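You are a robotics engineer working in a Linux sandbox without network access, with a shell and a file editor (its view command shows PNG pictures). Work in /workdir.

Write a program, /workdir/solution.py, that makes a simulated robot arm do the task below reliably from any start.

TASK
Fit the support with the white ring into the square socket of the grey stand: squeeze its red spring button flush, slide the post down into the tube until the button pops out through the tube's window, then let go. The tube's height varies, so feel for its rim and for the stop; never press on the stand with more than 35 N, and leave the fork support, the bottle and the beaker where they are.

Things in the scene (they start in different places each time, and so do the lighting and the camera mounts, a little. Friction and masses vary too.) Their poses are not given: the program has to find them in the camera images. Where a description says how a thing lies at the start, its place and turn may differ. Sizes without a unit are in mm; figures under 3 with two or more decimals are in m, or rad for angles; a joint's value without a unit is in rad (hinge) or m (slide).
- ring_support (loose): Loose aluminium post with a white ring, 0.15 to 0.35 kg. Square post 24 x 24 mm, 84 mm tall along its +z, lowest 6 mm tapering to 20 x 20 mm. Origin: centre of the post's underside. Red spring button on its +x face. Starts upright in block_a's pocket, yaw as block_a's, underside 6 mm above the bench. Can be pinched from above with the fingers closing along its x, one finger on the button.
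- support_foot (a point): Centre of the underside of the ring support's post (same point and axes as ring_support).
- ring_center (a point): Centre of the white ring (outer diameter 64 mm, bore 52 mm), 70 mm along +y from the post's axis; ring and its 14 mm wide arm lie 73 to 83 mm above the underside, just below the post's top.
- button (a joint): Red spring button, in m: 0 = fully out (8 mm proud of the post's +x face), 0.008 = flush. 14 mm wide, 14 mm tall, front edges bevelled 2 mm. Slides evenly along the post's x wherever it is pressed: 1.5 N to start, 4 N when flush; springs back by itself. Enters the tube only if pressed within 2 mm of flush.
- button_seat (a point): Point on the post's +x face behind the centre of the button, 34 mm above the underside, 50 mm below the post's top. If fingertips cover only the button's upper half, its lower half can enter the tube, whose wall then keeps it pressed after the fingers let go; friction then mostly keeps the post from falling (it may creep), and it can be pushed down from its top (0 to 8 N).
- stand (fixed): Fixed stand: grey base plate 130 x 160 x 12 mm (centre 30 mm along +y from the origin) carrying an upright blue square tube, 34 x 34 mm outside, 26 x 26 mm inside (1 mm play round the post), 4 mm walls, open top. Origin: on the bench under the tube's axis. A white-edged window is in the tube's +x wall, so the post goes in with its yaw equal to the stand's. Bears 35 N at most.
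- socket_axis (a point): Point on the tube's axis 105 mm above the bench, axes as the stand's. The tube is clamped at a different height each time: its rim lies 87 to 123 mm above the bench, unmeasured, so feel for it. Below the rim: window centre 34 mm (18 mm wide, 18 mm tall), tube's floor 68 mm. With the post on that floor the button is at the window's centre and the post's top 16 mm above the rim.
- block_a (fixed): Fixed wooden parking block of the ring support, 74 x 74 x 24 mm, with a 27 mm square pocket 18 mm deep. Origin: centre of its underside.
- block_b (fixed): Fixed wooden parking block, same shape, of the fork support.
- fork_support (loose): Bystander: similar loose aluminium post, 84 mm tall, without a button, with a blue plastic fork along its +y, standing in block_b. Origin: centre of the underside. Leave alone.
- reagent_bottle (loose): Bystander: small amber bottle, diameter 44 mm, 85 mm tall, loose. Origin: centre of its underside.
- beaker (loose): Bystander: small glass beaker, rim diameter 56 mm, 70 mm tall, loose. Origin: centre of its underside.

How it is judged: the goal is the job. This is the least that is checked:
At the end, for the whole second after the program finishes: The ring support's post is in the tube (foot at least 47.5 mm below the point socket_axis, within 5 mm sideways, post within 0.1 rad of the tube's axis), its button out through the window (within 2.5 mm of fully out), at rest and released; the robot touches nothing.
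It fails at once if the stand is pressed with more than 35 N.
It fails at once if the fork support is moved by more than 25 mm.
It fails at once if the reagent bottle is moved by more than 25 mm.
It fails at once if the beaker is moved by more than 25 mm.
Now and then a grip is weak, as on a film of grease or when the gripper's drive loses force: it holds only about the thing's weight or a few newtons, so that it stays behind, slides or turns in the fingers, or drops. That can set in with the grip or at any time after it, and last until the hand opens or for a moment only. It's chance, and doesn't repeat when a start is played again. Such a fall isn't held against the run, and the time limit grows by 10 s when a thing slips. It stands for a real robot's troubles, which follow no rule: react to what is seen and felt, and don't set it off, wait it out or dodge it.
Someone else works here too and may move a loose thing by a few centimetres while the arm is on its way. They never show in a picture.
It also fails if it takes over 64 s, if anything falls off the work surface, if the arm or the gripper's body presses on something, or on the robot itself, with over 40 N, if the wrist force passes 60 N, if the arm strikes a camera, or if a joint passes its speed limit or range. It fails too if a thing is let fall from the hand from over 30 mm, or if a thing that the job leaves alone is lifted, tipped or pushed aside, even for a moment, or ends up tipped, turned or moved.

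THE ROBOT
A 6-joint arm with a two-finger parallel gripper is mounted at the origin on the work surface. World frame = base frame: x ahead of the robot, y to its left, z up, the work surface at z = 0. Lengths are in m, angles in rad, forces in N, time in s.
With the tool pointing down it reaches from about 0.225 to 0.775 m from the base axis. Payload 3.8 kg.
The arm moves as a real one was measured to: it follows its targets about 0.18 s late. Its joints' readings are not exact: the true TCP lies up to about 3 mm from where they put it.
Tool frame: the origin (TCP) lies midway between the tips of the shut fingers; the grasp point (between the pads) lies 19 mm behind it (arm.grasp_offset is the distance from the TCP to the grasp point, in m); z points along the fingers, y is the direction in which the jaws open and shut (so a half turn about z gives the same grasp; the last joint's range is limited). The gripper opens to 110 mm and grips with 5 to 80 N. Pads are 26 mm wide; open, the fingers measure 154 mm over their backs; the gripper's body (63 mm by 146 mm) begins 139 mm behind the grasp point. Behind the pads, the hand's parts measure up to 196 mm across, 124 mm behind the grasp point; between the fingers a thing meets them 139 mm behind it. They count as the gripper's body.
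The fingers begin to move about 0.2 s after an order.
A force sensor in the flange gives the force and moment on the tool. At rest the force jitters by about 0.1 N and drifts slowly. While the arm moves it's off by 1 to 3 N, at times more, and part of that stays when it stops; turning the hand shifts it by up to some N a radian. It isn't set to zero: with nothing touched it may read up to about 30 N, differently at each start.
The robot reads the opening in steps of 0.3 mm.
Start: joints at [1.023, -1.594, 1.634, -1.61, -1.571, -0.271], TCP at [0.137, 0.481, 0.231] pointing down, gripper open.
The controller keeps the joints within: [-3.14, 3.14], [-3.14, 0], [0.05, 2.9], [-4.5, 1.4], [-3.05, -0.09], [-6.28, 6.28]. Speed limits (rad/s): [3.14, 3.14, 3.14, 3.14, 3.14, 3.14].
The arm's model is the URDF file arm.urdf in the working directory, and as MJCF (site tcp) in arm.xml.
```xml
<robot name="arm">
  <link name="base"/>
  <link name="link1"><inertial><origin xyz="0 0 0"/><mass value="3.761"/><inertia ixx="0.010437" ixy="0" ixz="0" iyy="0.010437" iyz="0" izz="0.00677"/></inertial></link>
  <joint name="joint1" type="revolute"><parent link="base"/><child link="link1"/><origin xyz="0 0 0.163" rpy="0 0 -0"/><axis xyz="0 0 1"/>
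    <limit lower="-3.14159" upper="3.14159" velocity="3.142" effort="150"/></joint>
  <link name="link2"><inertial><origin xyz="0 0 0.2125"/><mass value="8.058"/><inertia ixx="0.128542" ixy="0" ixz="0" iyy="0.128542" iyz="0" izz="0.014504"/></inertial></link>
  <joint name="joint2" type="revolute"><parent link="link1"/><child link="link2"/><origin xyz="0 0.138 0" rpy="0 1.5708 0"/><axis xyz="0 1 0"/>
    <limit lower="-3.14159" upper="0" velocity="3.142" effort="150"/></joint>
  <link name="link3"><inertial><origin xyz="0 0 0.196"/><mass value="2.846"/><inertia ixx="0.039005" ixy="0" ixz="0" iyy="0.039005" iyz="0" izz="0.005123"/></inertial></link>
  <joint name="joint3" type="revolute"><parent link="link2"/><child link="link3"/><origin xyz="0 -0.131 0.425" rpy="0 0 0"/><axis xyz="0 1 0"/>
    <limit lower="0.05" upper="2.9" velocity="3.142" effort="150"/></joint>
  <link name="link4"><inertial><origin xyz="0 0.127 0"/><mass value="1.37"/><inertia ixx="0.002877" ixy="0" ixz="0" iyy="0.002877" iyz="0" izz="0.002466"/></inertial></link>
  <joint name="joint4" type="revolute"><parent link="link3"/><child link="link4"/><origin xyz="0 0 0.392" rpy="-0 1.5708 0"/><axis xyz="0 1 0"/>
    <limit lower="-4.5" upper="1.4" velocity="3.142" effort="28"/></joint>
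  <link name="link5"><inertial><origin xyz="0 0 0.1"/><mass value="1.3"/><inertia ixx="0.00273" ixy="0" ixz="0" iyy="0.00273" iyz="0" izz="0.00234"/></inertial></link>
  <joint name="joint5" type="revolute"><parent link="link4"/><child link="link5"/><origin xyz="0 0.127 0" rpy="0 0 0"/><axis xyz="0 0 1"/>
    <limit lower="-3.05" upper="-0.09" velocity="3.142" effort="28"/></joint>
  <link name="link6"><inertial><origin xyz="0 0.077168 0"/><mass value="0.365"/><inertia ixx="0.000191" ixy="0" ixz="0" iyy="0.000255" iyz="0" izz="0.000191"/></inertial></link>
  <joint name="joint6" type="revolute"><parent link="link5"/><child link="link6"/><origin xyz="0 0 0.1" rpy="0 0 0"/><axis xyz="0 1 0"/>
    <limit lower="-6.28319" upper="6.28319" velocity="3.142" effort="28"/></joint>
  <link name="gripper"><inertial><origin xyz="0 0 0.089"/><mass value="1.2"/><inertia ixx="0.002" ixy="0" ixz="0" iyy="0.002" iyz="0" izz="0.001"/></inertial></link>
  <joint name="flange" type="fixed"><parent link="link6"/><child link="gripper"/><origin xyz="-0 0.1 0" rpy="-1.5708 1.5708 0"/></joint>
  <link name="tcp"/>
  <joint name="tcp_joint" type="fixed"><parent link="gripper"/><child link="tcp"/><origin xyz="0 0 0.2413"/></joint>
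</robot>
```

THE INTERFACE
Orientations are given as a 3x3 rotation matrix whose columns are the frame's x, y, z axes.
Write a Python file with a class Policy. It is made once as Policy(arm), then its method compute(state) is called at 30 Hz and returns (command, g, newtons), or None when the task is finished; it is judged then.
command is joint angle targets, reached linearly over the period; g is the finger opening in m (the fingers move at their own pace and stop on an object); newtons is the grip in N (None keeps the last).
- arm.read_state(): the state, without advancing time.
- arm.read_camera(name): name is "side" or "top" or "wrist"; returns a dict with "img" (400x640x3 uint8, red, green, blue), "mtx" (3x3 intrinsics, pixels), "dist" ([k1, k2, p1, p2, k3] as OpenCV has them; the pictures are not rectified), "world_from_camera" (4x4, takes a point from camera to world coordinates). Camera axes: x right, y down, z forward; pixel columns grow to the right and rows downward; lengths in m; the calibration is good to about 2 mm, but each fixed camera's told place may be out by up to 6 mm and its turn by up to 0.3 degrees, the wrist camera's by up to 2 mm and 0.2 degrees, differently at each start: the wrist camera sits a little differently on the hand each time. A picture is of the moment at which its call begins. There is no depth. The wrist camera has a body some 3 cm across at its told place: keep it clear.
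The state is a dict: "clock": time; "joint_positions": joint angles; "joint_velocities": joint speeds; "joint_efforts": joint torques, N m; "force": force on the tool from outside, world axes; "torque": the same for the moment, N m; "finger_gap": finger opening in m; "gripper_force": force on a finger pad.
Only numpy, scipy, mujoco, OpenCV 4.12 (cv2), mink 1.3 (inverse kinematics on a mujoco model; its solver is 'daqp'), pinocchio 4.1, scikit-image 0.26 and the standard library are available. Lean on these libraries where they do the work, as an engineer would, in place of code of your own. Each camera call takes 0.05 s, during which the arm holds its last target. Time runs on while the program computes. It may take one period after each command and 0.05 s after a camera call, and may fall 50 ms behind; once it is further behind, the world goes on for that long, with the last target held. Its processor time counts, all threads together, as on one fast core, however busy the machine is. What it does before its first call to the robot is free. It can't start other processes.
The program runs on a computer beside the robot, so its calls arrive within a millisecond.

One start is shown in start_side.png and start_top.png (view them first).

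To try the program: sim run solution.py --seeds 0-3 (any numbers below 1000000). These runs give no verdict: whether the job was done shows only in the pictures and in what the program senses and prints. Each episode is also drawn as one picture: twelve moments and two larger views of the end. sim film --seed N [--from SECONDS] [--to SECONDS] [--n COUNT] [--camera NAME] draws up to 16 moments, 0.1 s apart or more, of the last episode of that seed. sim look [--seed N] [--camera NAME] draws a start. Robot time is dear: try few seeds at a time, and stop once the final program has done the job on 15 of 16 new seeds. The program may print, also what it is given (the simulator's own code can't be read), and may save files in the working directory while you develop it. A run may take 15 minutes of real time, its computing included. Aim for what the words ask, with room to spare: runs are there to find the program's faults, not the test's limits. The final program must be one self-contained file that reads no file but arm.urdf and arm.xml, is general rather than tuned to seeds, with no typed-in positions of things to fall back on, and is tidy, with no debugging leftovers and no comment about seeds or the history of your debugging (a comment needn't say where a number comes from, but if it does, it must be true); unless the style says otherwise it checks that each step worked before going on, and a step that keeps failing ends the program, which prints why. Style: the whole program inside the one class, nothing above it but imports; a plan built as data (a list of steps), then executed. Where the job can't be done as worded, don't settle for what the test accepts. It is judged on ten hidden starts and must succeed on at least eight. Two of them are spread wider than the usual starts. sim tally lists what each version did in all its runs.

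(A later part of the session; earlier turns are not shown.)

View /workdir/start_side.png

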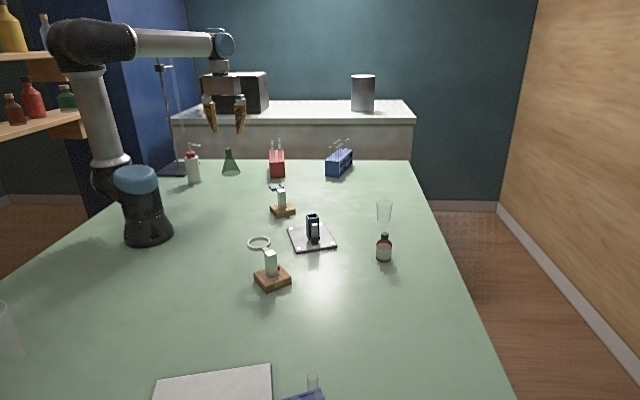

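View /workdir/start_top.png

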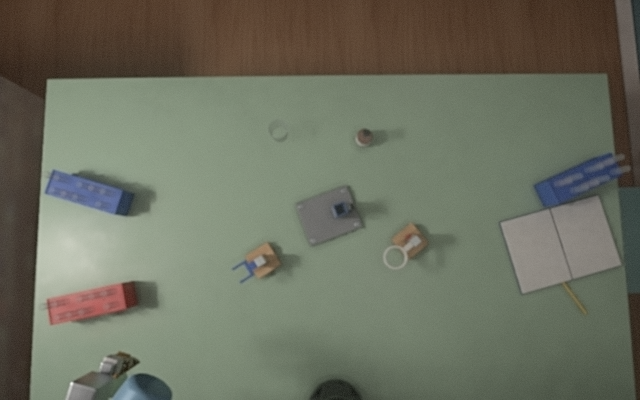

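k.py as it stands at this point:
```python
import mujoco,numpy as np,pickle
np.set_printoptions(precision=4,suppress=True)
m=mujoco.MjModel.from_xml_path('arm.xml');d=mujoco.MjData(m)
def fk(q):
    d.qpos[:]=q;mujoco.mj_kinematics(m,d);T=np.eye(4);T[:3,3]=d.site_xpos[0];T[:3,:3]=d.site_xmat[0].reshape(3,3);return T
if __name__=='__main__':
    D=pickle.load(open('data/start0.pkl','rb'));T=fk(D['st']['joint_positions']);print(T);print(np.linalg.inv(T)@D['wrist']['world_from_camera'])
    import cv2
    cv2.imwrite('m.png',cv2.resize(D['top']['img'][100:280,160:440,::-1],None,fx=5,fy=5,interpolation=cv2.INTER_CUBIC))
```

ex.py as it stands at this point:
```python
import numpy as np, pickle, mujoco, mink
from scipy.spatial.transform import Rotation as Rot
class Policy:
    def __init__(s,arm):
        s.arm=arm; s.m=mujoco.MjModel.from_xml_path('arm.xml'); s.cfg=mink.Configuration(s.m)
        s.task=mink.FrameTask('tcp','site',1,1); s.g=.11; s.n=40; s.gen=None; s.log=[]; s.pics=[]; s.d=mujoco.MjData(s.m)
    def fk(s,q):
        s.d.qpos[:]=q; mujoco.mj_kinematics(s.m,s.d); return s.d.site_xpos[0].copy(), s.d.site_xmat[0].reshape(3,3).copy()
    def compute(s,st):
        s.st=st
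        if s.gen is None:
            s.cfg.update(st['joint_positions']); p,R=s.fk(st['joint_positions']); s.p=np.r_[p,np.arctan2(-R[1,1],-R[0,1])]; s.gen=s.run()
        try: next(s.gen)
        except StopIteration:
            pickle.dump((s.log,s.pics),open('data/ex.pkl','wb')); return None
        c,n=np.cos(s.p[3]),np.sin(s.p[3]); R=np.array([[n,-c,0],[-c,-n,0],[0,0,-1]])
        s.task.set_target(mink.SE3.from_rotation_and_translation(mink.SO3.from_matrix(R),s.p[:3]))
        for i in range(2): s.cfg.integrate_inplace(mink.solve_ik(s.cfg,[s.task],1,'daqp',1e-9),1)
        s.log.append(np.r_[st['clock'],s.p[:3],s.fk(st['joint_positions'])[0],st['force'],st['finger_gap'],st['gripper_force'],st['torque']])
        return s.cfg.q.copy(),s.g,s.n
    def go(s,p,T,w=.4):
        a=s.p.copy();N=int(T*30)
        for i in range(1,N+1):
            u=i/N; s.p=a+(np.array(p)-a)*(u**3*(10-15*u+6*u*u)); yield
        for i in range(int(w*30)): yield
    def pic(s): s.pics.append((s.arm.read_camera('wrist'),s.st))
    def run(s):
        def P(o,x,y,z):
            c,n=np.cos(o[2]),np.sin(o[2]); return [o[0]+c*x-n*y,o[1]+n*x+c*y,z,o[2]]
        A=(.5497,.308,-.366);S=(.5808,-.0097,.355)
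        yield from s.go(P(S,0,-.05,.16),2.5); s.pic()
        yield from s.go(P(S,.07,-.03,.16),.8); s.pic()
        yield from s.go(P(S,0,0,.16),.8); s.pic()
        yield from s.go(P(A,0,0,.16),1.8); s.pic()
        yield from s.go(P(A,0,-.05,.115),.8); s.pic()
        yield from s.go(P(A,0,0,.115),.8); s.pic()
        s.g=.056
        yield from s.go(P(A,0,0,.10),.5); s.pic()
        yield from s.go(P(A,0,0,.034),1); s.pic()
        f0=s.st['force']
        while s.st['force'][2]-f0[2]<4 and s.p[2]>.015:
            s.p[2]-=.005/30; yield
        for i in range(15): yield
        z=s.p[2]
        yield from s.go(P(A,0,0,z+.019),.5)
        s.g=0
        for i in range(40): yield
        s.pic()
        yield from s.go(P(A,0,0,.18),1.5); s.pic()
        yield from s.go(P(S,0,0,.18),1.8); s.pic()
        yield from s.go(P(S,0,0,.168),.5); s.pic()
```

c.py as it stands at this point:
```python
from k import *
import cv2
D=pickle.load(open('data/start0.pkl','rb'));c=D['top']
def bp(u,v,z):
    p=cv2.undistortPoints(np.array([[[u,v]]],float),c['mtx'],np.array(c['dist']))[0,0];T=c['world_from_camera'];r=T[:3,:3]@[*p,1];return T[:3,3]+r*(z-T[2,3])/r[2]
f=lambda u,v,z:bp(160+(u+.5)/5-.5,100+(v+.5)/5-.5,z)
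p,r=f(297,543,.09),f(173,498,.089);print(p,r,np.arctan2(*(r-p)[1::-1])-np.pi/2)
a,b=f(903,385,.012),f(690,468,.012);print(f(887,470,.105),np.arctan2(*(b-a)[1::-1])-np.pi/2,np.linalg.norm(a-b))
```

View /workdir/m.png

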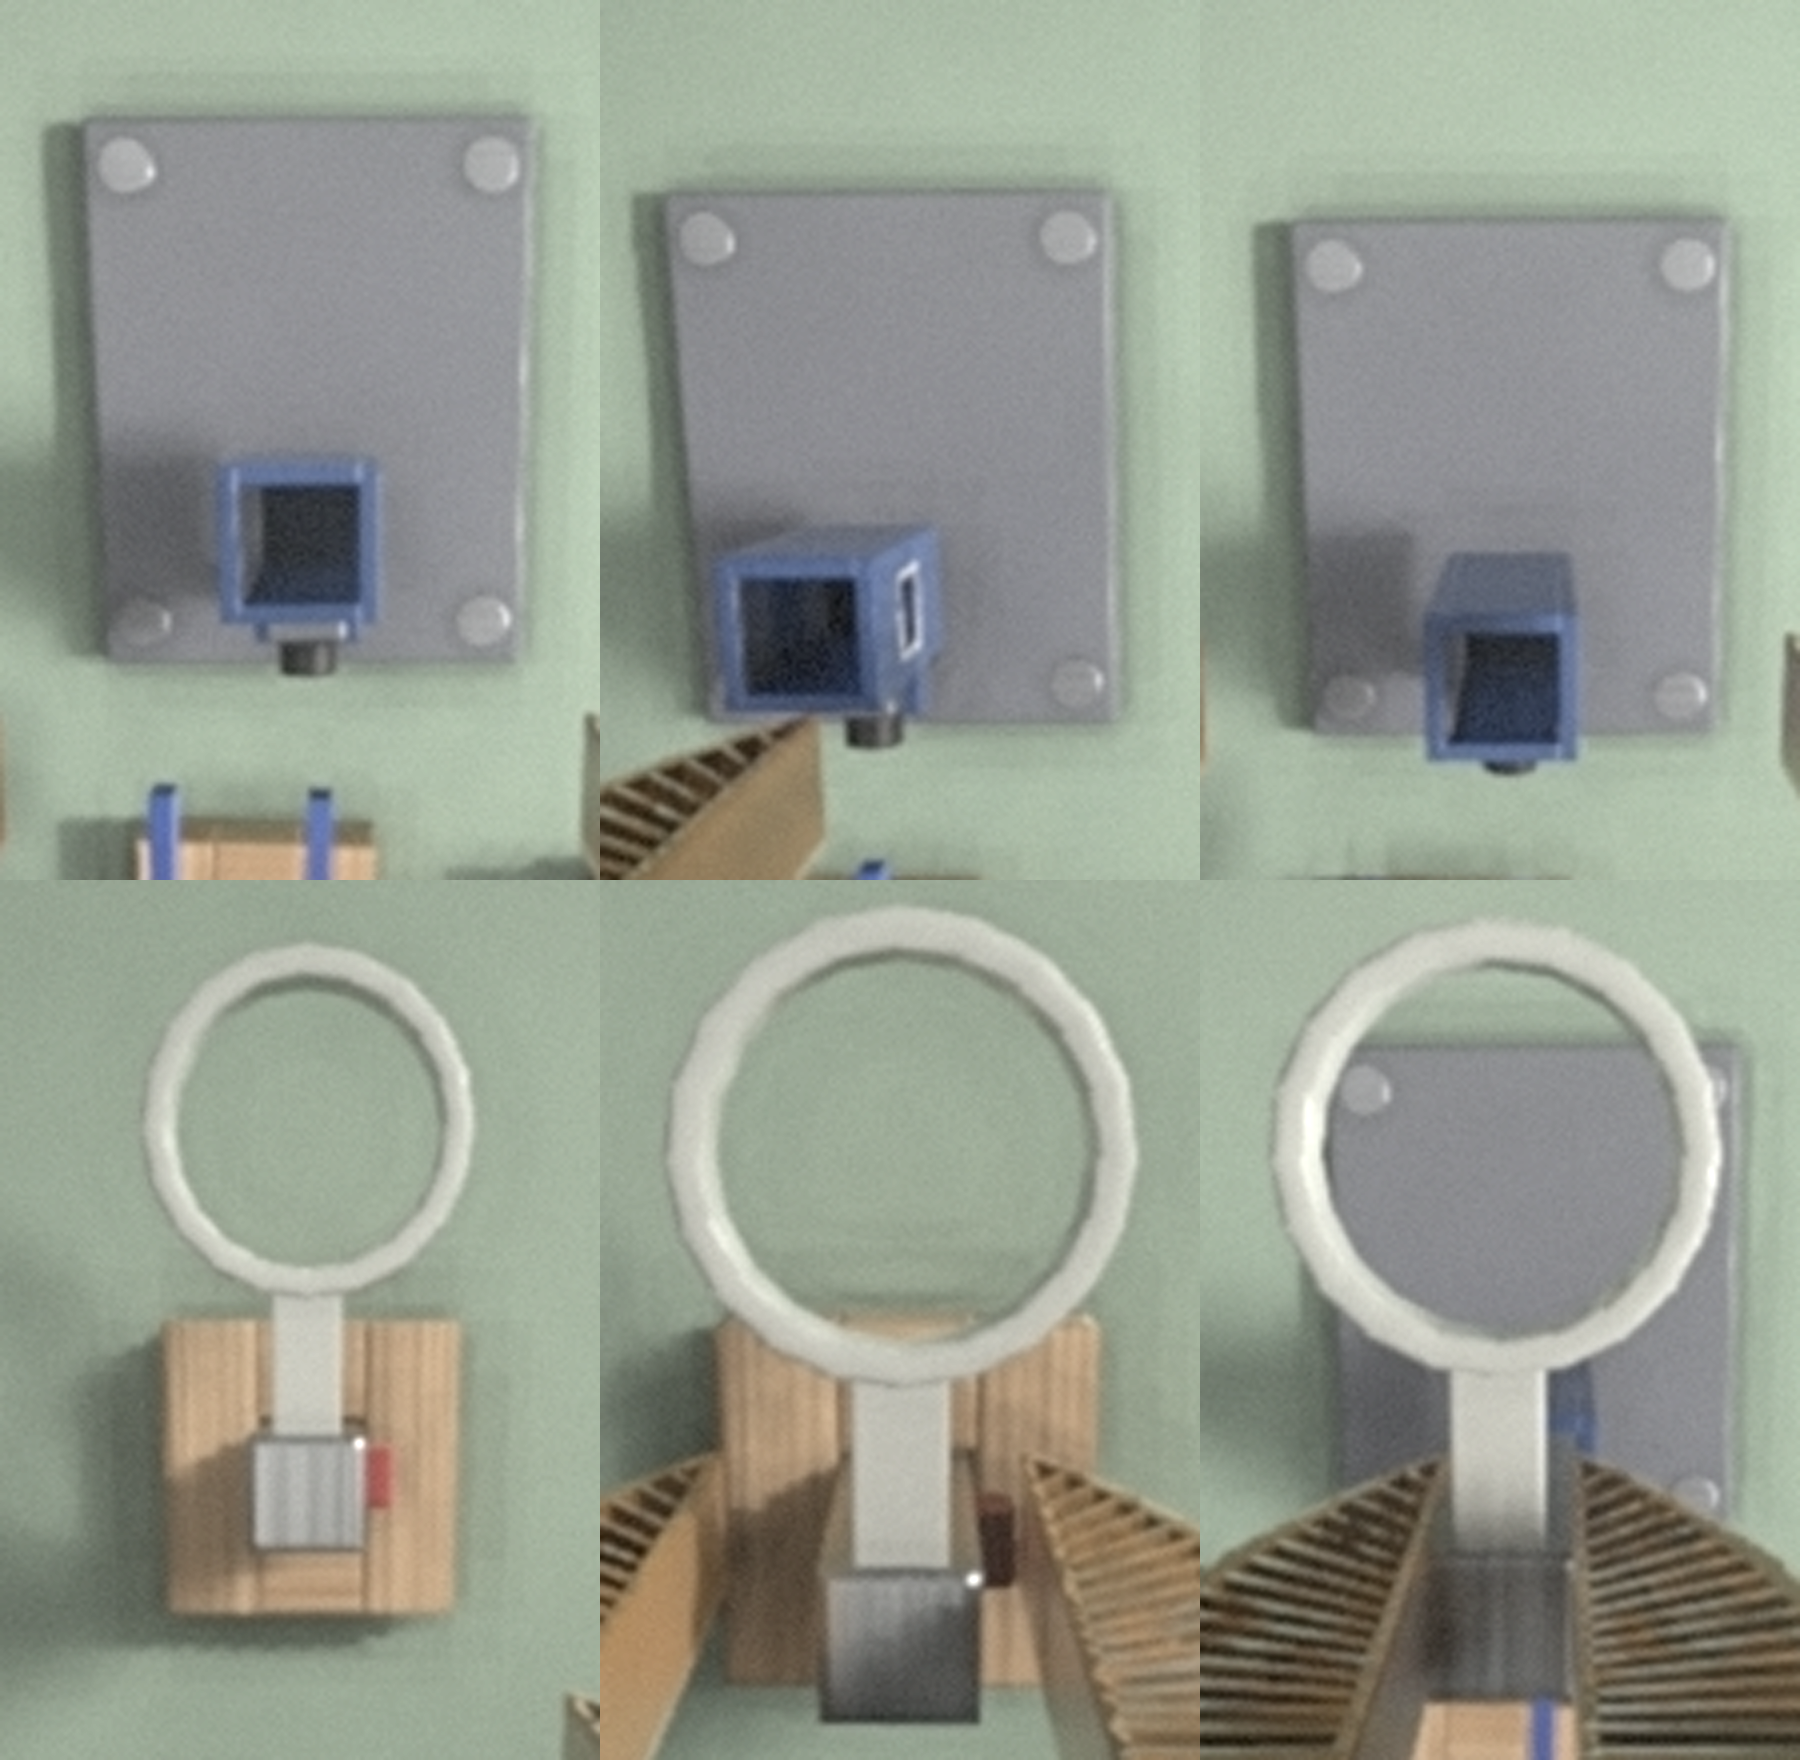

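```bash
cd /workdir; cat > solution.py <<'E'
import cv2
import mink
import mujoco
import numpy as np
from scipy.optimize import least_squares
from scipy.spatial.transform import Rotation


class Policy:
    """Fits the ring support into the stand's tube.

    The post is pinched with the fingertips on the button's upper half and lowered into the tube
    until the fingertips land on the rim. The tube's wall then holds the button in, and the shut
    fingers push the post down to the stop.

    Poses are 4x4 matrices. The "hand" frame sits at the TCP with the axes of a squarely held post:
    z up, x along the jaws' travel, y towards the wrist camera. Steps are generators that yield once
    per control period and return None, or the reason why they failed.
    """

    DT = 1 / 30
    TOOL_FROM_HAND = np.array([[0, -1, 0, 0], [-1, 0, 0, 0], [0, 0, -1, 0], [0, 0, 0, 1.0]])

    # The things' sizes; heights on the support are counted from its foot.
    POST_TOP, POST_HALF = 0.084, 0.012
    RING_Y, RING_Z, RING_OUTER, RING_INNER = 0.070, 0.078, 0.032, 0.026
    ARM_HALF, ARM_TOP = 0.007, 0.083
    BUTTON_Z, BUTTON_BOTTOM = 0.034, 0.027
    POCKET_FLOOR, BLOCK_TOP, BLOCK_HALF = 0.006, 0.024, 0.037
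    PLATE_TOP, PLATE_HALF, PLATE_Y = 0.012, (0.065, 0.080), 0.030
    TUBE_HALF, TUBE_DEPTH, RIM_RANGE = 0.017, 0.068, (0.087, 0.123)

    PINCH_Z = 0.036          # fingertips' height on the post
    CLEAR_Z = 0.145          # fingertips' height that clears the tube and all loose things
    WIDE, AJAR, SHUT = 0.110, 0.054, 0.0
    GRIP = 50.0
    TRIES = 4

    # Colour weights (red, green, blue) under which a part is brighter than what lies round it.
    WHITE, GREY, BLUE = (0, 0, 1), (0.5, -1, 0.5), (-1, 0, 1)

    def __init__(self, arm):
        self.arm = arm
        self.model = mujoco.MjModel.from_xml_path("arm.xml")
        self.solver = mink.Configuration(self.model)
        self.sensed = mink.Configuration(self.model)
        self.reach = mink.FrameTask("tcp", "site", position_cost=1.0, orientation_cost=1.0)
        self.limits = [mink.ConfigurationLimit(self.model)]
        self.opening = self.WIDE
        self.state = self.target = self.hand = self.camera_mount = None
        self.stand = None        # the stand's axes at the centre of the tube's rim
        self.support = None      # the support's foot in the world
        self.held = None         # the support's foot in the hand
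        self.height_error = 0.0  # felt minus seen height of the post

        # name, action, step to go back to when it fails
        self.plan = [
            ("survey", self.survey, "survey"),
            ("measure stand", self.measure_stand, "survey"),
            ("measure support", self.measure_support, "survey"),
            ("feel post", self.feel_post, "measure support"),
            ("pinch", self.pinch, "measure support"),
            ("lift", self.lift, "measure support"),
            ("carry", self.carry, "measure support"),
            ("insert", self.insert, "carry"),
            ("release", self.release, "release"),
            ("push home", self.push_home, "measure support"),
            ("inspect", self.inspect, "push home"),
        ]
        self.run = self.execute()

    # ------------------------------------------------------------------ execution

    def compute(self, state):
        self.state = state
        self.sensed.update(np.asarray(state["joint_positions"]))
        tool = self.sensed.get_transform_frame_to_world("tcp", "site").as_matrix()
        self.hand = tool @ self.TOOL_FROM_HAND
        if self.target is None:
            self.solver.update(self.sensed.q)
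            self.target = self.hand.copy()
        try:
            next(self.run)
        except StopIteration:
            return None
        self.reach.set_target(mink.SE3.from_matrix(self.target @ self.TOOL_FROM_HAND))
        for _ in range(2):
            step = mink.solve_ik(self.solver, [self.reach], 1.0, "daqp", 1e-6, limits=self.limits)
            self.solver.integrate_inplace(step, 1.0)
        return self.solver.q, self.opening, self.GRIP

    def execute(self):
        names = [name for name, _, _ in self.plan]
        failures = dict.fromkeys(names, 0)
        index = 0
        while index < len(self.plan):
            name, action, fallback = self.plan[index]
            problem = yield from action()
            if problem is None:
                index += 1
                continue
            failures[name] += 1
            if failures[name] >= self.TRIES:
                print(f"Giving up, '{name}' keeps failing: {problem}")
                return
            print(f"{self.state['clock']:.1f} s: '{name}' failed ({problem}); back to '{fallback}'")
            index = names.index(fallback)
        print("Done: the post is on the stop and the button shows in the window.")

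    # ------------------------------------------------------------------ steps

    def survey(self):
        """Find the stand and the support roughly in the top camera."""
        if self.hand[0, 3] > 0.25:
            yield from self.rise(0.2)
            yield from self.move(self.pose(0.15, 0.45, 0.23))
        yield
        view = self.arm.read_camera("top")
        stand, support = self.search_stand(view), self.search_support(view)
        if stand is None:
            return "the stand is not in sight"
        if support is None:
            return "no upright ring support is in sight"
        self.stand, self.support = stand, support
        wrist = self.arm.read_camera("wrist")["world_from_camera"]
        self.camera_mount = (np.linalg.inv(self.hand) @ wrist)[:3, 3]

    def measure_stand(self):
        """Look straight down the tube, where its unknown height does not shift it in the picture."""
        for _ in range(3):
            yield from self.travel(self.camera_over(self.stand, self.CLEAR_Z))
            stand = self.fit_stand(self.arm.read_camera("wrist"), self.stand)
            if stand is None:
                return "the stand's outline does not fit the picture"
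            shift = self.apart(stand, self.stand)
            self.stand = stand
            if shift < 0.008:
                return None
        return "the stand's measurements disagree"

    def measure_support(self):
        """Hover over the post until it is seen right under the hand."""
        self.opening = self.WIDE if self.hand[2, 3] > self.BLOCK_TOP + self.POST_TOP else self.AJAR
        for _ in range(4):
            height = self.support[2, 3] + self.POST_TOP + 0.025
            yield from self.travel(self.above(self.support, height))
            view = self.arm.read_camera("wrist")
            support = self.search_support(view, near=self.support)
            if support is not None:
                support = self.fit_support(view, support)
            if support is None:
                return "the ring is not where it was seen"
            shift = self.apart(support, self.support)
            self.support = support
            if shift < 0.012:
                return None
        return "the support keeps moving"

    def feel_post(self):
        """Touch the post's top, as the pinch needs its height better than the camera gives it."""
        seen = self.support[2, 3] + self.POST_TOP
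        self.opening = self.SHUT
        yield from self.move(self.above(self.support, seen + 0.007))
        yield from self.wait_for_fingers()
        touched = yield from self.press(seen - 0.008, 2.5, lambda z: 0.007)
        felt = self.hand[2, 3]
        yield from self.move(self.above(self.support, felt + 0.004), settle=0.0)
        self.opening = self.AJAR
        if not touched:
            return "no post under the fingers"
        self.height_error = felt - seen
        yield from self.wait_for_fingers()

    def pinch(self):
        """Squeeze the post with one fingertip on the button's upper half."""
        tips = self.support[2, 3] + self.height_error + self.PINCH_Z
        if not (yield from self.move(self.above(self.support, tips), pace=0.1, guard=10.0)):
            return "the fingers met something on the way down"
        support = self.fit_support(self.arm.read_camera("wrist"), self.support)
        if support is None or self.apart(support, self.support) > 0.004:
            return "the support has moved"
        self.support = support
        zero = yield from self.tare()
        self.opening = self.SHUT
        yield from self.wait_for_fingers()
        for _ in range(8):
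            self.give_way(self.state["force"] - zero)
            yield
        if not self.gripping():
            yield from self.let_go()
            return "the button is not squeezed flush"
        self.held = np.linalg.inv(self.hand) @ support

    def lift(self):
        """Raise the post part of the way out of its pocket and see that it has come along."""
        if self.in_tube():
            return None
        start = self.target.copy()
        yield from self.move(self.pose(z=0.010) @ start, settle=0.25)
        held = self.see_held()
        if held is None or not self.gripping() or abs(held[2, 3] - self.held[2, 3]) > 0.002:
            yield from self.press(start[2, 3], 8.0, lambda z: 0.012)
            yield from self.let_go()
            return "the post slipped in the fingers"
        self.held = held

    def carry(self):
        """Bring the post's foot over the tube, as the post now sits in the fingers."""
        if self.in_tube():
            return None
        rim = self.stand[2, 3]
        foot = max(rim + 0.018, 0.115)
        yield from self.rise(foot - self.held[2, 3])
        yield from self.move(self.above(self.stand, foot) @ np.linalg.inv(self.held))
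        held = self.see_held()
        if held is None or self.state["finger_gap"] < 0.018:
            self.opening = self.WIDE
            return "the support is no longer in the hand"
        self.held = held

    def insert(self):
        """Lower the post into the tube until the fingertips, or the button, land on the rim."""
        from_foot = np.linalg.inv(self.held)
        rim = self.stand[2, 3]
        if not self.in_tube():
            yield from self.move(self.above(self.stand, rim + 0.007) @ from_foot, guard=8.0)
        tips_on_rim = rim + self.height_error
        landed = yield from self.press(tips_on_rim - 0.008, 7.0,
                                       lambda z: 0.010 if z > tips_on_rim + 0.005 else 0.006)
        self.support = self.hand @ self.held
        if not landed:
            return "the tube's rim was not felt"
        if rim - self.support[2, 3] < 0.015:
            return "the post's foot stopped on the rim"
        self.felt_rim = self.hand[2, 3] if self.hand[2, 3] < tips_on_rim + 0.005 else tips_on_rim

    def release(self):
        """Let go, and bring the fingertips above the post."""
        top = self.support[2, 3] + self.height_error + self.POST_TOP
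        yield from self.let_go()
        if self.state["finger_gap"] < self.AJAR - 0.005:
            return "the fingers did not open"
        yield from self.move(self.above(self.target, top + 0.014), pace=0.15, settle=0.25)

    def push_home(self):
        """Push on the post's top with the shut fingers until the stop is felt."""
        view = self.arm.read_camera("wrist")
        support = self.search_support(view, near=self.support)
        if support is not None:
            support = self.fit_support(view, support)
        if support is None:
            return "the ring is not in sight"
        self.support = support
        if not self.in_tube():
            return "the post is not in the tube"
        top = support[2, 3] + self.height_error + self.POST_TOP
        seated = self.felt_rim + self.POST_TOP - self.TUBE_DEPTH
        self.opening = self.SHUT
        yield from self.move(self.above(self.stand, top + 0.008))
        yield from self.wait_for_fingers()
        stopped = yield from self.press(seated - 0.006, 13.0,
                                        lambda z: 0.012 if seated + 0.005 < z < top - 0.003 else 0.006)
        short = self.hand[2, 3] - seated
        self.support[2, 3] = self.hand[2, 3] - self.height_error - self.POST_TOP
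        yield from self.move(self.pose(z=0.015) @ self.target, settle=0.0)
        if not stopped:
            return "the stop was not felt"
        if short > 0.005:
            return f"the post stuck {1000 * short:.0f} mm above the stop"

    def inspect(self):
        """Stand clear and look for the button outside the tube's wall."""
        self.opening = self.WIDE
        window = self.stand @ self.pose(x=self.TUBE_HALF, z=self.BUTTON_Z - self.TUBE_DEPTH)
        yield from self.move(self.camera_over(window @ self.pose(x=0.02), self.stand[2, 3] + 0.04))
        if not self.button_shows(self.arm.read_camera("wrist"), window):
            return "the button does not show in the window"

    # ------------------------------------------------------------------ motion and touch

    @staticmethod
    def pose(x=0.0, y=0.0, z=0.0, yaw=0.0, tilt=0.0):
        """A pose turned about z by yaw, then about its own x by tilt."""
        matrix = np.eye(4)
        matrix[:3, :3] = Rotation.from_euler("ZX", [yaw, tilt]).as_matrix()
        matrix[:3, 3] = x, y, z
        return matrix

    @staticmethod
    def yaw(pose):
        return np.arctan2(pose[1, 0], pose[0, 0])

    @staticmethod
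    def apart(first, second):
        return np.linalg.norm(first[:2, 3] - second[:2, 3])

    def above(self, pose, z):
        return self.pose(*pose[:2, 3], z, self.yaw(pose))

    def camera_over(self, pose, z):
        return self.above(pose, z) @ self.pose(*-self.camera_mount[:2])

    def in_tube(self):
        return (self.apart(self.support, self.stand) < 0.012
                and self.support[2, 3] < self.stand[2, 3] - 0.015)

    def gripping(self):
        return 0.019 < self.state["finger_gap"] < 0.0255 and self.state["gripper_force"] > self.GRIP / 2

    def wait(self, seconds):
        for _ in range(round(seconds / self.DT)):
            yield

    def wait_for_fingers(self):
        """Wait until the fingers have their opening or have come to rest on something."""
        gaps = []
        while abs(self.state["finger_gap"] - self.opening) > 0.002 and len(gaps) < 45:
            gaps.append(self.state["finger_gap"])
            if len(gaps) > 12 and np.ptp(gaps[-4:]) < 0.0004:
                break
            yield

    def let_go(self):
        self.opening = self.AJAR
        yield from self.wait_for_fingers()

    def move(self, goal, pace=0.3, settle=0.4, guard=np.inf):
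        """Move in a straight line at a mean speed of pace; False if stopped by a force over guard."""
        start, zero = self.target.copy(), self.state["force"]
        way = goal[:3, 3] - start[:3, 3]
        turn = Rotation.from_matrix(goal[:3, :3] @ start[:3, :3].T).as_rotvec()
        seconds = 0.3 + max(np.linalg.norm(way) / pace, np.linalg.norm(turn))
        for tick in range(1, int((seconds + settle) / self.DT) + 2):
            u = min(tick * self.DT / seconds, 1.0)
            share = u ** 3 * (10 - 15 * u + 6 * u * u)
            self.target[:3, 3] = start[:3, 3] + share * way
            self.target[:3, :3] = Rotation.from_rotvec(share * turn).as_matrix() @ start[:3, :3]
            yield
            if np.linalg.norm(self.state["force"] - zero) > guard:
                self.target[:3, 3] = self.hand[:3, 3] + (0, 0, 0.002)
                yield from self.wait(0.3)
                return False
        return True

    def rise(self, z):
        if z > self.target[2, 3] + 0.001:
            yield from self.move(self.pose(z=z - self.target[2, 3]) @ self.target, pace=0.15, settle=0.0)

    def travel(self, goal):
        """Go to the goal with the empty hand, above everything on the bench."""
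        if self.apart(goal, self.target) > 0.02:
            yield from self.rise(max(self.CLEAR_Z, goal[2, 3]))
            if self.target[2, 3] > goal[2, 3] + 0.005:
                yield from self.move(self.above(goal, self.target[2, 3]), pace=0.35, settle=0.0)
        yield from self.move(goal)

    def tare(self):
        readings = []
        for _ in range(4):
            readings.append(self.state["force"])
            yield
        return np.mean(readings, axis=0)

    def give_way(self, force):
        """Shift the target sideways along a force that stands out of the sensor's drift."""
        size = np.linalg.norm(force[:2])
        if size > 2.0:
            self.target[:2, 3] += force[:2] / size * min(0.0004 * (size - 2.0), 0.005) * self.DT

    def press(self, lowest, limit, speed_at):
        """Creep down, giving way sideways, until pushed back by limit (True) or at lowest (False)."""
        zero = yield from self.tare()
        while self.hand[2, 3] > lowest + 0.0005:
            force = self.state["force"] - zero
            if force[2] > limit or np.linalg.norm(force) > 20.0:
                # The target runs ahead of the arm, so take it back at once.
                self.target[2, 3] = self.hand[2, 3] + 0.0003
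                yield from self.wait(0.3)
                return True
            self.give_way(force)
            ease = np.interp(np.linalg.norm(force), (3.0, 12.0), (1.0, 0.35))
            self.target[2, 3] -= ease * speed_at(self.target[2, 3]) * self.DT
            yield
        return False

    # ------------------------------------------------------------------ vision: search

    @staticmethod
    def flatten(view, image, corner, size, cell, z):
        """Resample an image onto the level plane at height z: columns along x, rows along y."""
        camera = np.linalg.inv(view["world_from_camera"])[:3]
        plane = np.array([[cell, 0, corner[0]], [0, cell, corner[1]], [0, 0, z], [0, 0, 1]])
        maps = cv2.initUndistortRectifyMap(view["mtx"], np.asarray(view["dist"], float),
                                           np.linalg.inv(camera @ plane), np.eye(3), size, cv2.CV_32FC1)
        return cv2.remap(image, *maps, cv2.INTER_LINEAR, borderMode=cv2.BORDER_REPLICATE)

    @staticmethod
    def stencil(half, cell, yaw):
        """The (x, y) coordinates, in a frame turned by yaw, of a square patch of plane cells."""
        count = round(half / cell)
        u, v = np.meshgrid(*2 * [np.arange(-count, count + 1, dtype=np.float32) * np.float32(cell)])
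        cos, sin = np.float32(np.cos(yaw)), np.float32(np.sin(yaw))
        return cos * u + sin * v, cos * v - sin * u

    @staticmethod
    def correlate(plane, template):
        edge = len(template) // 2
        padded = cv2.copyMakeBorder(plane, edge, edge, edge, edge, cv2.BORDER_REPLICATE)
        return cv2.matchTemplate(padded, template.astype(np.float32), cv2.TM_CCOEFF_NORMED)

    @staticmethod
    def tint(view, weights):
        """How far each pixel's hue leans towards the weights, beyond that of the bench."""
        image = cv2.GaussianBlur(view["img"].astype(np.float32), (0, 0), 0.8)
        tint = image @ np.float32(weights) / (image.mean(axis=2) + 10)
        return tint - np.median(tint[100:300:4, 160:480:4])

    def search_stand(self, view):
        """The best match, within the arm's reach, of a grey plate with a blue tube on it."""
        corner, size, cell = np.array([0.2, -0.55]), (163, 275), 0.004
        rim = np.mean(self.RIM_RANGE)
        grey = np.clip(self.tint(view, self.GREY), 0, 0.12)
        grey = self.flatten(view, grey, corner, size, cell, self.PLATE_TOP)
        blue = np.clip(self.tint(view, self.BLUE) - 0.15, 0, 0.3) / 0.3
        blue = cv2.blur(self.flatten(view, blue, corner, size, cell, rim), (9, 9))
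        best = (0.9, None)
        for yaw in np.radians(np.arange(-180, 180, 6)):
            x, y = self.stencil(0.11, cell, yaw)
            plate = (abs(x) < self.PLATE_HALF[0]) & (abs(y) < self.PLATE_HALF[1])
            offset = self.pose(yaw=yaw)[:2, 1] * self.PLATE_Y / cell
            score = cv2.warpAffine(self.correlate(grey, plate), np.c_[np.eye(2), -offset], size) + 0.4 * blue
            _, peak, _, cell_at = cv2.minMaxLoc(score)
            if peak > best[0]:
                best = (peak, self.pose(*corner + cell * np.array(cell_at), rim, yaw))
        return best[1]

    def search_support(self, view, near=None):
        """The best match of a level white ring with its arm, anywhere or round a former pose."""
        if near is None:
            corner, size, cell = np.array([0.2, -0.55]), (260, 440), 0.0025
            feet = [self.POCKET_FLOOR]
        else:
            cell = 0.0015
            corner, size = (near @ self.pose(y=self.RING_Y))[:2, 3] - 0.12, (160, 160)
            feet = near[2, 3] + np.array([0.0, -0.036, -0.024, -0.012, 0.012, 0.024])
        kernel = cv2.getStructuringElement(cv2.MORPH_ELLIPSE, 2 * (2 * round(0.01 / cell) + 1,))
        white = np.log(view["img"].min(axis=2).astype(np.float32) + 10)
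        x, y = self.stencil(0.040, cell, 0.0)
        middle, width = (self.RING_OUTER + self.RING_INNER) / 2, self.RING_OUTER - self.RING_INNER
        ring = np.exp(-(2 * (np.hypot(x, y) - middle) / width) ** 2)
        best = (0.35, None)
        for foot in feet:
            plane = self.flatten(view, white, corner, size, cell, foot + self.RING_Z)
            plane = np.minimum(cv2.morphologyEx(plane, cv2.MORPH_TOPHAT, kernel), 0.2)
            _, peak, _, cell_at = cv2.minMaxLoc(self.correlate(plane, ring))
            if peak > best[0]:
                best = (peak, (foot, plane, np.array(cell_at)))
        if best[1] is None:
            return None
        foot, plane, cell_at = best[1]
        spokes = cv2.warpPolar(plane, (30, 360), cell_at.tolist(), 0.06 / cell,
                               cv2.INTER_LINEAR + cv2.WARP_FILL_OUTLIERS)[:, 18:].mean(axis=1)
        spokes = np.convolve(np.tile(spokes, 3), np.hanning(25), "same")[360:720]
        yaw = np.radians(np.argmax(spokes) + 90)
        return self.pose(*corner + cell * cell_at, foot, yaw) @ self.pose(y=-self.RING_Y)

    # ------------------------------------------------------------------ vision: measurement

    @staticmethod
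    def project(view, pose, points):
        camera = np.linalg.inv(view["world_from_camera"]) @ pose
        pixels, _ = cv2.projectPoints(points @ camera[:3, :3].T + camera[:3, 3], np.zeros(3), np.zeros(3),
                                      view["mtx"], np.asarray(view["dist"], float))
        return pixels[:, 0]

    @staticmethod
    def edge(start, end, count, colour):
        """Rows of (point, outward normal, colour) along an edge that has the part on its left."""
        along = np.subtract(end, start)
        normal = np.cross(along, (0, 0, 1)) / np.linalg.norm(along)
        points = np.linspace(start, end, count + 4)[2:-2]
        return np.hstack([points, np.tile([*normal, *colour], (count, 1))])

    def rectangle(self, half_x, half_y, centre_y, z, count, colour):
        corners = [(sx * half_x, centre_y + sy * half_y, z) for sx, sy in ((-1, -1), (1, -1), (1, 1), (-1, 1))]
        return np.vstack([self.edge(corners[i - 1], corners[i], count, colour) for i in range(4)])

    def support_outline(self):
        angles = np.radians(np.linspace(-68, 248, 64))
        normals = np.c_[np.cos(angles), np.sin(angles), 0 * angles]
        ring = np.hstack([(0, self.RING_Y, self.RING_Z) + self.RING_OUTER * normals, normals,
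                          np.tile(self.WHITE, (len(angles), 1))])
        near, far, x, z = self.POST_HALF, self.RING_Y - self.RING_OUTER, self.ARM_HALF, self.ARM_TOP
        return np.vstack([ring, self.edge((x, near, z), (x, far, z), 14, self.WHITE),
                          self.edge((-x, far, z), (-x, near, z), 14, self.WHITE)])

    def fit_outline(self, view, outline, place, values, spans):
        """Adjust values until the outline, projected by place(values, points), lies on image edges.

        Each round looks for the edges within its span, in pixels. Returns the values and the
        share of the outline that lies on an edge.
        """
        image = cv2.GaussianBlur(view["img"].astype(np.float32), (0, 0), 0.7)
        points, normals, colours = np.hsplit(outline, 3)
        for span in spans:
            pixels = place(values, points)
            across = place(values, points + 0.001 * normals) - pixels
            across /= np.linalg.norm(across, axis=1, keepdims=True)
            steps = np.arange(-span - 0.5, span + 0.6, 0.125)
            rays = (pixels[:, None] + steps[:, None] * across[:, None]).astype(np.float32)
            profiles = np.einsum("nsc,nc->ns", cv2.remap(image, rays, None, cv2.INTER_CUBIC), colours)
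            falls = profiles[:, :-8] - profiles[:, 8:]
            found = pixels + steps[4:-4][falls.argmax(axis=1), None] * across
            weights = np.clip(falls.max(axis=1) / 3.0, 0.01, 1.0)
            fit = least_squares(lambda v: weights * np.sum((place(v, points) - found) * across, axis=1),
                                values, loss="soft_l1" if span > 3 else "cauchy", f_scale=0.4,
                                x_scale="jac", max_nfev=8)
            values = fit.x
        return values, np.mean((abs(fit.fun / weights) < 0.8) & (weights > 0.5))

    def fit_stand(self, view, guess):
        """The stand's pose from the plate's outline, then with the rim's, whose size gives its height."""
        plate = self.rectangle(*self.PLATE_HALF, self.PLATE_Y, self.PLATE_TOP, 16, self.GREY)
        (x, y, yaw), on_plate = self.fit_outline(
            view, plate, lambda v, p: self.project(view, self.pose(v[0], v[1], 0.0, v[2]), p),
            [*guess[:2, 3], self.yaw(guess)], (20, 8, 3))
        rim = self.rectangle(self.TUBE_HALF, self.TUBE_HALF, 0.0, 0.0, 14, self.BLUE)
        position, on_rim = self.fit_outline(
            view, rim, lambda v, p: self.project(view, self.pose(*v, yaw), p), [x, y, guess[2, 3]], (4, 2))
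        if on_plate < 0.5 or on_rim < 0.5:
            return None
        return self.pose(*position[:2], np.clip(position[2], *self.RIM_RANGE), yaw)

    def fit_support(self, view, guess):
        """The pose of an upright support from the outline of its ring and arm."""
        values, on_edge = self.fit_outline(
            view, self.support_outline(), lambda v, p: self.project(view, self.pose(*v), p),
            [*guess[:3, 3], self.yaw(guess)], (6, 3, 2))
        return self.pose(*values) if on_edge > 0.55 else None

    def see_held(self):
        """The support's pose in the hand, or None if the ring is not there."""
        view = self.arm.read_camera("wrist")
        support = self.search_support(view, near=self.hand @ self.held)
        if support is not None:
            support = self.fit_support(view, support)
        if support is None:
            return None
        return self.pose(*(np.linalg.inv(self.hand) @ support)[:3, 3])

    def button_shows(self, view, window):
        """Whether there is a red patch just outside the window."""
        x, y = self.stencil(0.007, 0.001, 0.0)
        pixels = self.project(view, window, np.c_[x.ravel() + 0.002, y.ravel(), 0 * x.ravel()])
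        red = cv2.remap(self.tint(view, (1, -1, 0)), pixels[None].astype(np.float32), None, cv2.INTER_LINEAR)
        return np.sum(red > 0.3) >= 10
E
cat > tv.py <<'E'
from k import *
import cv2,time,importlib,solution
P=solution.Policy(None)
L,pics=pickle.load(open('data/ex.pkl','rb'))
def f(T): return None if T is None else np.r_[T[:3,3]*1000,np.degrees(P.yaw(T))].round(2)
for v,st in pics[:6]: print((np.linalg.inv(fk(st['joint_positions']))@v['world_from_camera'])[:3,3]*1000)
top=pickle.load(open('data/start0.pkl','rb'))['top']
t=time.time();S=P.search_stand(top);print(time.time()-t);A=P.search_support(top);print(f(S),f(A),time.time()-t)
o=P.fit_outline
def fo(*a):
    r=o(*a);print('  in',round(r[1],2),end='');return r
P.fit_outline=fo
for i in (0,1,2): t=time.time();print(f(P.fit_stand(pics[i][0],S)),time.time()-t)
for i in range(3,12):
    v,st=pics[i];H=fk(st['joint_positions'])@P.TOOL_FROM_HAND
    t=time.time();g=P.search_support(v,A if i<9 else H@P.pose(z=-.036));r=P.fit_support(v,g);print(f(g),f(r),f(np.linalg.inv(H)@r),time.time()-t)
ims=[]
for i in range(2,10):
    im=cv2.imread(f'pics/look_{i}.png');v=dict(top,img=im[...,::-1].copy())
    for T in (P.search_stand(v),P.search_support(v)):
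        if T is None: print(i,'none');continue
        p=P.project(v,T,np.array([[0,0,0],[0,.07,0.]])+([0,0,.08] if T[2,3]<.05 else 0)).astype(int);cv2.arrowedLine(im,p[0],p[1],(0,0,255))
    ims.append(im[60:320,100:540])
cv2.imwrite('m.png',np.vstack([np.hstack(ims[:4]),np.hstack(ims[4:])]))
E
OMP_NUM_THREADS=1 python tv.py
```

View /workdir/m.png

```text
[ -67.755    -7.0691 -221.7889]
[ -67.7768   -7.0699 -221.751 ]
[ -67.7626   -7.0764 -221.7586]
[ -67.7706   -7.0723 -221.7602]
[ -67.7576   -7.0693 -221.756 ]
[ -67.7618   -7.0783 -221.7685]
0.08416509628295898
[580. -10. 105.  24.] [549.03 313.55   6.   -24.  ] 0.09432697296142578
  in 0.64  in 1.0[583.41 -21.79 123.    20.66] 0.020128965377807617
  in 0.73  in 0.61[588.59 -19.18 123.    20.74] 0.017915010452270508
  in 0.75  in 0.86[583.77 -21.31 123.    20.93] 0.018648386001586914
  in 1.0[551.65 302.56   6.   -23.  ] [552.16 302.12   3.11 -21.78] [   4.38   -4.55 -156.89   -0.82] 0.025092363357543945
  in 1.0[552.78 303.6    6.   -22.  ] [552.56 303.14   4.33 -21.43] [   4.4    46.4  -110.75   -0.46] 0.02478957176208496
  in 0.99[551.65 302.56   6.   -23.  ] [552.21 302.08   4.6  -21.56] [   4.48   -4.55 -110.38   -0.59] 0.0250856876373291
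  in 0.99[551.65 302.56   6.   -23.  ] [552.08 302.19   4.8  -21.66] [  4.32  -4.59 -95.28  -0.69] 0.024407625198364258
  in 0.96[552.78 303.6    6.   -22.  ] [552.13 302.29   6.81 -21.32] [  4.33  -4.48 -27.24  -0.36] 0.025164365768432617
  in 0.97[548.28 303.6    6.   -22.  ] [548.27 303.65   7.09 -21.19] [ -2.58  -4.49 -35.61  -0.15] 0.025777101516723633
  in 0.98[546.54 304.97 143.7  -21.  ] [546.2  304.56 144.28 -21.08] [ -1.93  -4.38 -35.43  -0.11] 0.025141239166259766
  in 0.98[580.26 -14.25 143.76  20.  ] [580.56 -14.93 144.62  20.2 ] [ -1.92  -4.96 -35.14  -0.12] 0.027047395706176758
  in 0.97[580.23 -14.29 131.8   20.  ] [580.59 -14.97 132.67  20.25] [ -1.88  -4.98 -35.13  -0.09] 0.024957656860351562
```

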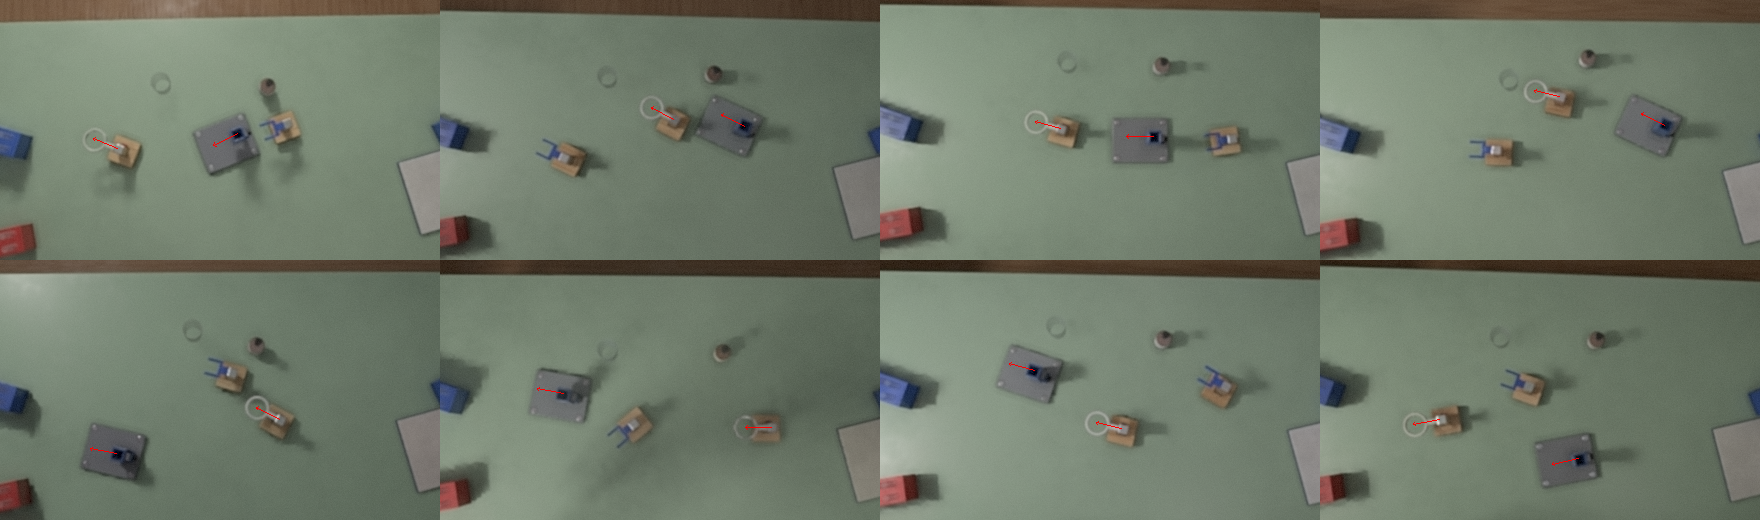

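```bash
cd /workdir; cat > tv2.py <<'E'
from k import *
import cv2,time,importlib,solution
P=solution.Policy(None)
L,pics=pickle.load(open('data/ex.pkl','rb'))
def f(T): return None if T is None else np.r_[T[:3,3]*1000,np.degrees(P.yaw(T))].round(2)
for r in (.032,.0316,.0312):
  P.RING_OUTER=r
  print(r,[f(P.fit_support(pics[i][0],P.pose(.552,.302,.006,-.375)))[2] for i in range(3,8)])
plate = P.rectangle(*P.PLATE_HALF, P.PLATE_Y, P.PLATE_TOP, 16, P.GREY)
for i in range(3):
  v=pics[i][0]
  print(P.fit_outline(v,plate,lambda x,p:P.project(v,P.pose(*x),p),[.583,-.02,0,.36],(20,8,3)))
  print(P.fit_outline(v,plate,lambda x,p:P.project(v,P.pose(x[0],x[1],0,x[2]),(p-[0,.03,0])*[x[3],x[4],1]+[0,.03,0]),[.583,-.02,.36,1,1],(20,8,3)))
  rim = P.rectangle(.017,.017,0,0,14,P.BLUE)
  print(' rim',P.fit_outline(v,rim,lambda x,p:P.project(v,P.pose(*x,.362),p),[.583,-.02,.105],(4,2)))
E
python tv2.py
```

```text
0.032 [np.float64(3.04), np.float64(4.34), np.float64(4.5), np.float64(4.8), np.float64(6.89)]
0.0316 [np.float64(6.84), np.float64(7.4), np.float64(7.63), np.float64(7.57), np.float64(8.99)]
0.0312 [np.float64(10.47), np.float64(10.65), np.float64(10.84), np.float64(10.64), np.float64(11.17)]
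(array([ 0.5839, -0.0227, -0.0019,  0.3636]), np.float64(0.703125))
(array([ 0.5839, -0.0226,  0.3641,  0.9983,  0.9933]), np.float64(0.6875))
 rim (array([ 0.5834, -0.0217,  0.1266]), np.float64(1.0))
(array([ 0.5845, -0.0229, -0.0017,  0.3632]), np.float64(0.65625))
(array([ 0.5849, -0.0227,  0.3641,  0.9957,  0.9964]), np.float64(0.671875))
 rim (array([ 0.5862, -0.022 ,  0.1145]), np.float64(0.6428571428571429))
(array([ 0.5843, -0.0226,  0.0005,  0.3647]), np.float64(0.765625))
(array([ 0.5857, -0.0266,  0.3628,  1.0033,  1.0525]), np.float64(0.71875))
 rim (array([ 0.5834, -0.0203,  0.1259]), np.float64(0.9107142857142857))
```

```bash
cd /workdir; sed -i 's/(abs(fit.fun \/ weights) < 0.8)/(abs(fit.fun \/ weights) < 1.2)/' solution.py
python - <<'E'
s=open('solution.py').read()
s=s.replace("""        ring = np.hstack([(0, self.RING_Y, self.RING_Z) + self.RING_OUTER * normals, normals,
""","""        radius = self.RING_OUTER - 0.0005  # the rounded ring's edge is shaded, so it looks smaller
        ring = np.hstack([(0, self.RING_Y, self.RING_Z + 0.002) + radius * normals, normals,
""")
open('solution.py','w').write(s)
E
cat > mkdev.py <<'E'
import sys
s=open('solution.py').read().replace('class Policy:','class Base:')
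s+='''

import pickle,os,time
class Arm:
    def __init__(s,arm,p): s.a=arm; s.p=p
    def read_camera(s,n):
        v=s.a.read_camera(n); s.p.pics.append((s.p.cur,n,v,s.p.hand.copy(),s.p.state['clock'])); return v
class Policy(Base):
    def __init__(s,arm):
        s.pics=[];s.log=[];s.cur='';Base.__init__(s,Arm(arm,s))
        def wrap(n,a):
            def g():
                s.cur=n; s.peak=np.zeros(3); s.f0=s.state['force']; r=yield from a()
                f=lambda T:None if T is None else np.r_[T[:3,3]*1000,np.degrees(s.yaw(T)),np.degrees(np.arcsin(T[2,1]))].round(1).tolist()
                x={'survey':(f(s.stand),f(s.support)),'measure stand':f(s.stand),'measure support':f(s.support),'feel post':round(s.height_error*1e3,1),'insert':(round(getattr(s,'felt_rim',0)*1e3,1),f(s.hand)),'push home':f(s.support)}.get(n,(f(s.held),round(s.state['finger_gap']*1e3,1)) if n in('pinch','lift','carry') else '')
                print(' %.1f'%s.state['clock'],n,x,'F',s.peak.round(0),r or '');s.save();return r
            return g
        s.plan=[(n,wrap(n,a),b) for n,a,b in s.plan]
    def save(s): pass
    def compute(s,st):
        r=Base.compute(s,st); s.peak=np.maximum(s.peak,abs(st['force']-s.f0))
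        s.log.append((s.cur,np.r_[st['clock'],s.target[:3,3]*1e3,s.hand[:3,3]*1e3,st['force'],st['finger_gap']*1e3,st['gripper_force']]))
        if r is None:
            n='data/run_%d.pkl'%(time.time()*1000%1e9); print(n); pickle.dump((s.log,s.pics),open(n,'wb'))
        return r
'''
if len(sys.argv)>1: s+=open(sys.argv[1]).read()
open('dev.py','w').write(s)
E
python mkdev.py; sim run dev.py --seeds 1-2
```

```text
seed 1: ran (29.63 s)
  peaks (forces smoothed over 0.04 s; joint_speed as a share of its limit): {'wrist_N': 13.83, 'joint_speed': 0.57}
  printed:
     0.0 survey ([576.0, -10.0, 105.0, 18.0, 0.0], [550.1, 313.1, 6.0, -23.0, 0.0]) F [0. 0. 0.] 
     4.3 measure stand [583.4, -22.4, 123.0, 20.9, 0.0] F [5. 5. 3.] 
     6.7 measure support [552.2, 302.3, 6.3, -21.6, 0.0] F [4. 5. 2.] 
     9.9 feel post 0.2 F [1. 1. 4.] 
     12.0 pinch ([-0.2, -0.1, -35.3, 0.3, -0.0], 21.8) F [3. 2. 3.] 
     12.6 lift ([-1.8, 0.1, -35.5, 0.0, 0.0], 21.8) F [1. 1. 4.] 
     15.6 carry ([-1.6, -0.5, -34.9, 0.0, 0.0], 21.8) F [3. 5. 2.] 
     22.1 insert (np.float64(120.8), [585.2, -21.2, 120.8, 20.9, -0.0]) F [ 5.  2. 10.] 
     23.5 release  F [ 5.  2. 23.] 
     27.3 push home [583.2, -22.3, 53.9, 21.1, 0.0] F [ 1.  1. 15.] 
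     28.3 inspect  F [2. 2. 1.] 
    Done: the post is on the stop and the button shows in the window.
    data/run_225313335.pkl
seed 2: ran (29.55 s, 0.05 s of it while the program computed)
  peaks (forces smoothed over 0.04 s; joint_speed as a share of its limit): {'wrist_N': 1.54, 'joint_speed': 0.49}
  printed:
     0.0 survey ([612.0, -202.0, 105.0, -24.0, 0.0], [632.1, -11.8, 6.0, -28.0, 0.0]) F [0. 0. 0.] 
     4.0 measure stand [612.0, -202.0, 105.0, -24.0, 0.0] F [2. 2. 3.] the stand's outline does not fit the picture
    4.0 s: 'measure stand' failed (the stand's outline does not fit the picture); back to 'survey'
     8.2 survey ([612.0, -202.0, 105.0, -24.0, 0.0], [632.1, -11.8, 6.0, -28.0, 0.0]) F [3. 3. 2.] 
     12.0 measure stand [612.0, -202.0, 105.0, -24.0, 0.0] F [2. 3. 2.] the stand's outline does not fit the picture
    12.0 s: 'measure stand' failed (the stand's outline does not fit the picture); back to 'survey'
     16.3 survey ([612.0, -202.0, 105.0, -24.0, 0.0], [632.1, -11.8, 6.0, -28.0, 0.0]) F [2. 3. 2.] 
     20.1 measure stand [612.0, -202.0, 105.0, -24.0, 0.0] F [3. 4. 3.] the stand's outline does not fit the picture
    20.1 s: 'measure stand' failed (the stand's outline does not fit the picture); back to 'survey'
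     24.4 survey ([612.0, -202.0, 105.0, -24.0, 0.0], [632.1, -11.8, 6.0, -28.0, 0.0]) F [2. 3. 2.] 
     28.2 measure stand [612.0, -202.0, 105.0, -24.0, 0.0] F [3. 3. 2.] the stand's outline does not fit the picture
    Giving up, 'measure stand' keeps failing: the stand's outline does not fit the picture
    data/run_225309725.pkl
seed 1 drawn, picture: /workdir/pics/film_4_1.png
seed 2 drawn, picture: /workdir/pics/film_4_2.png
2 run
```

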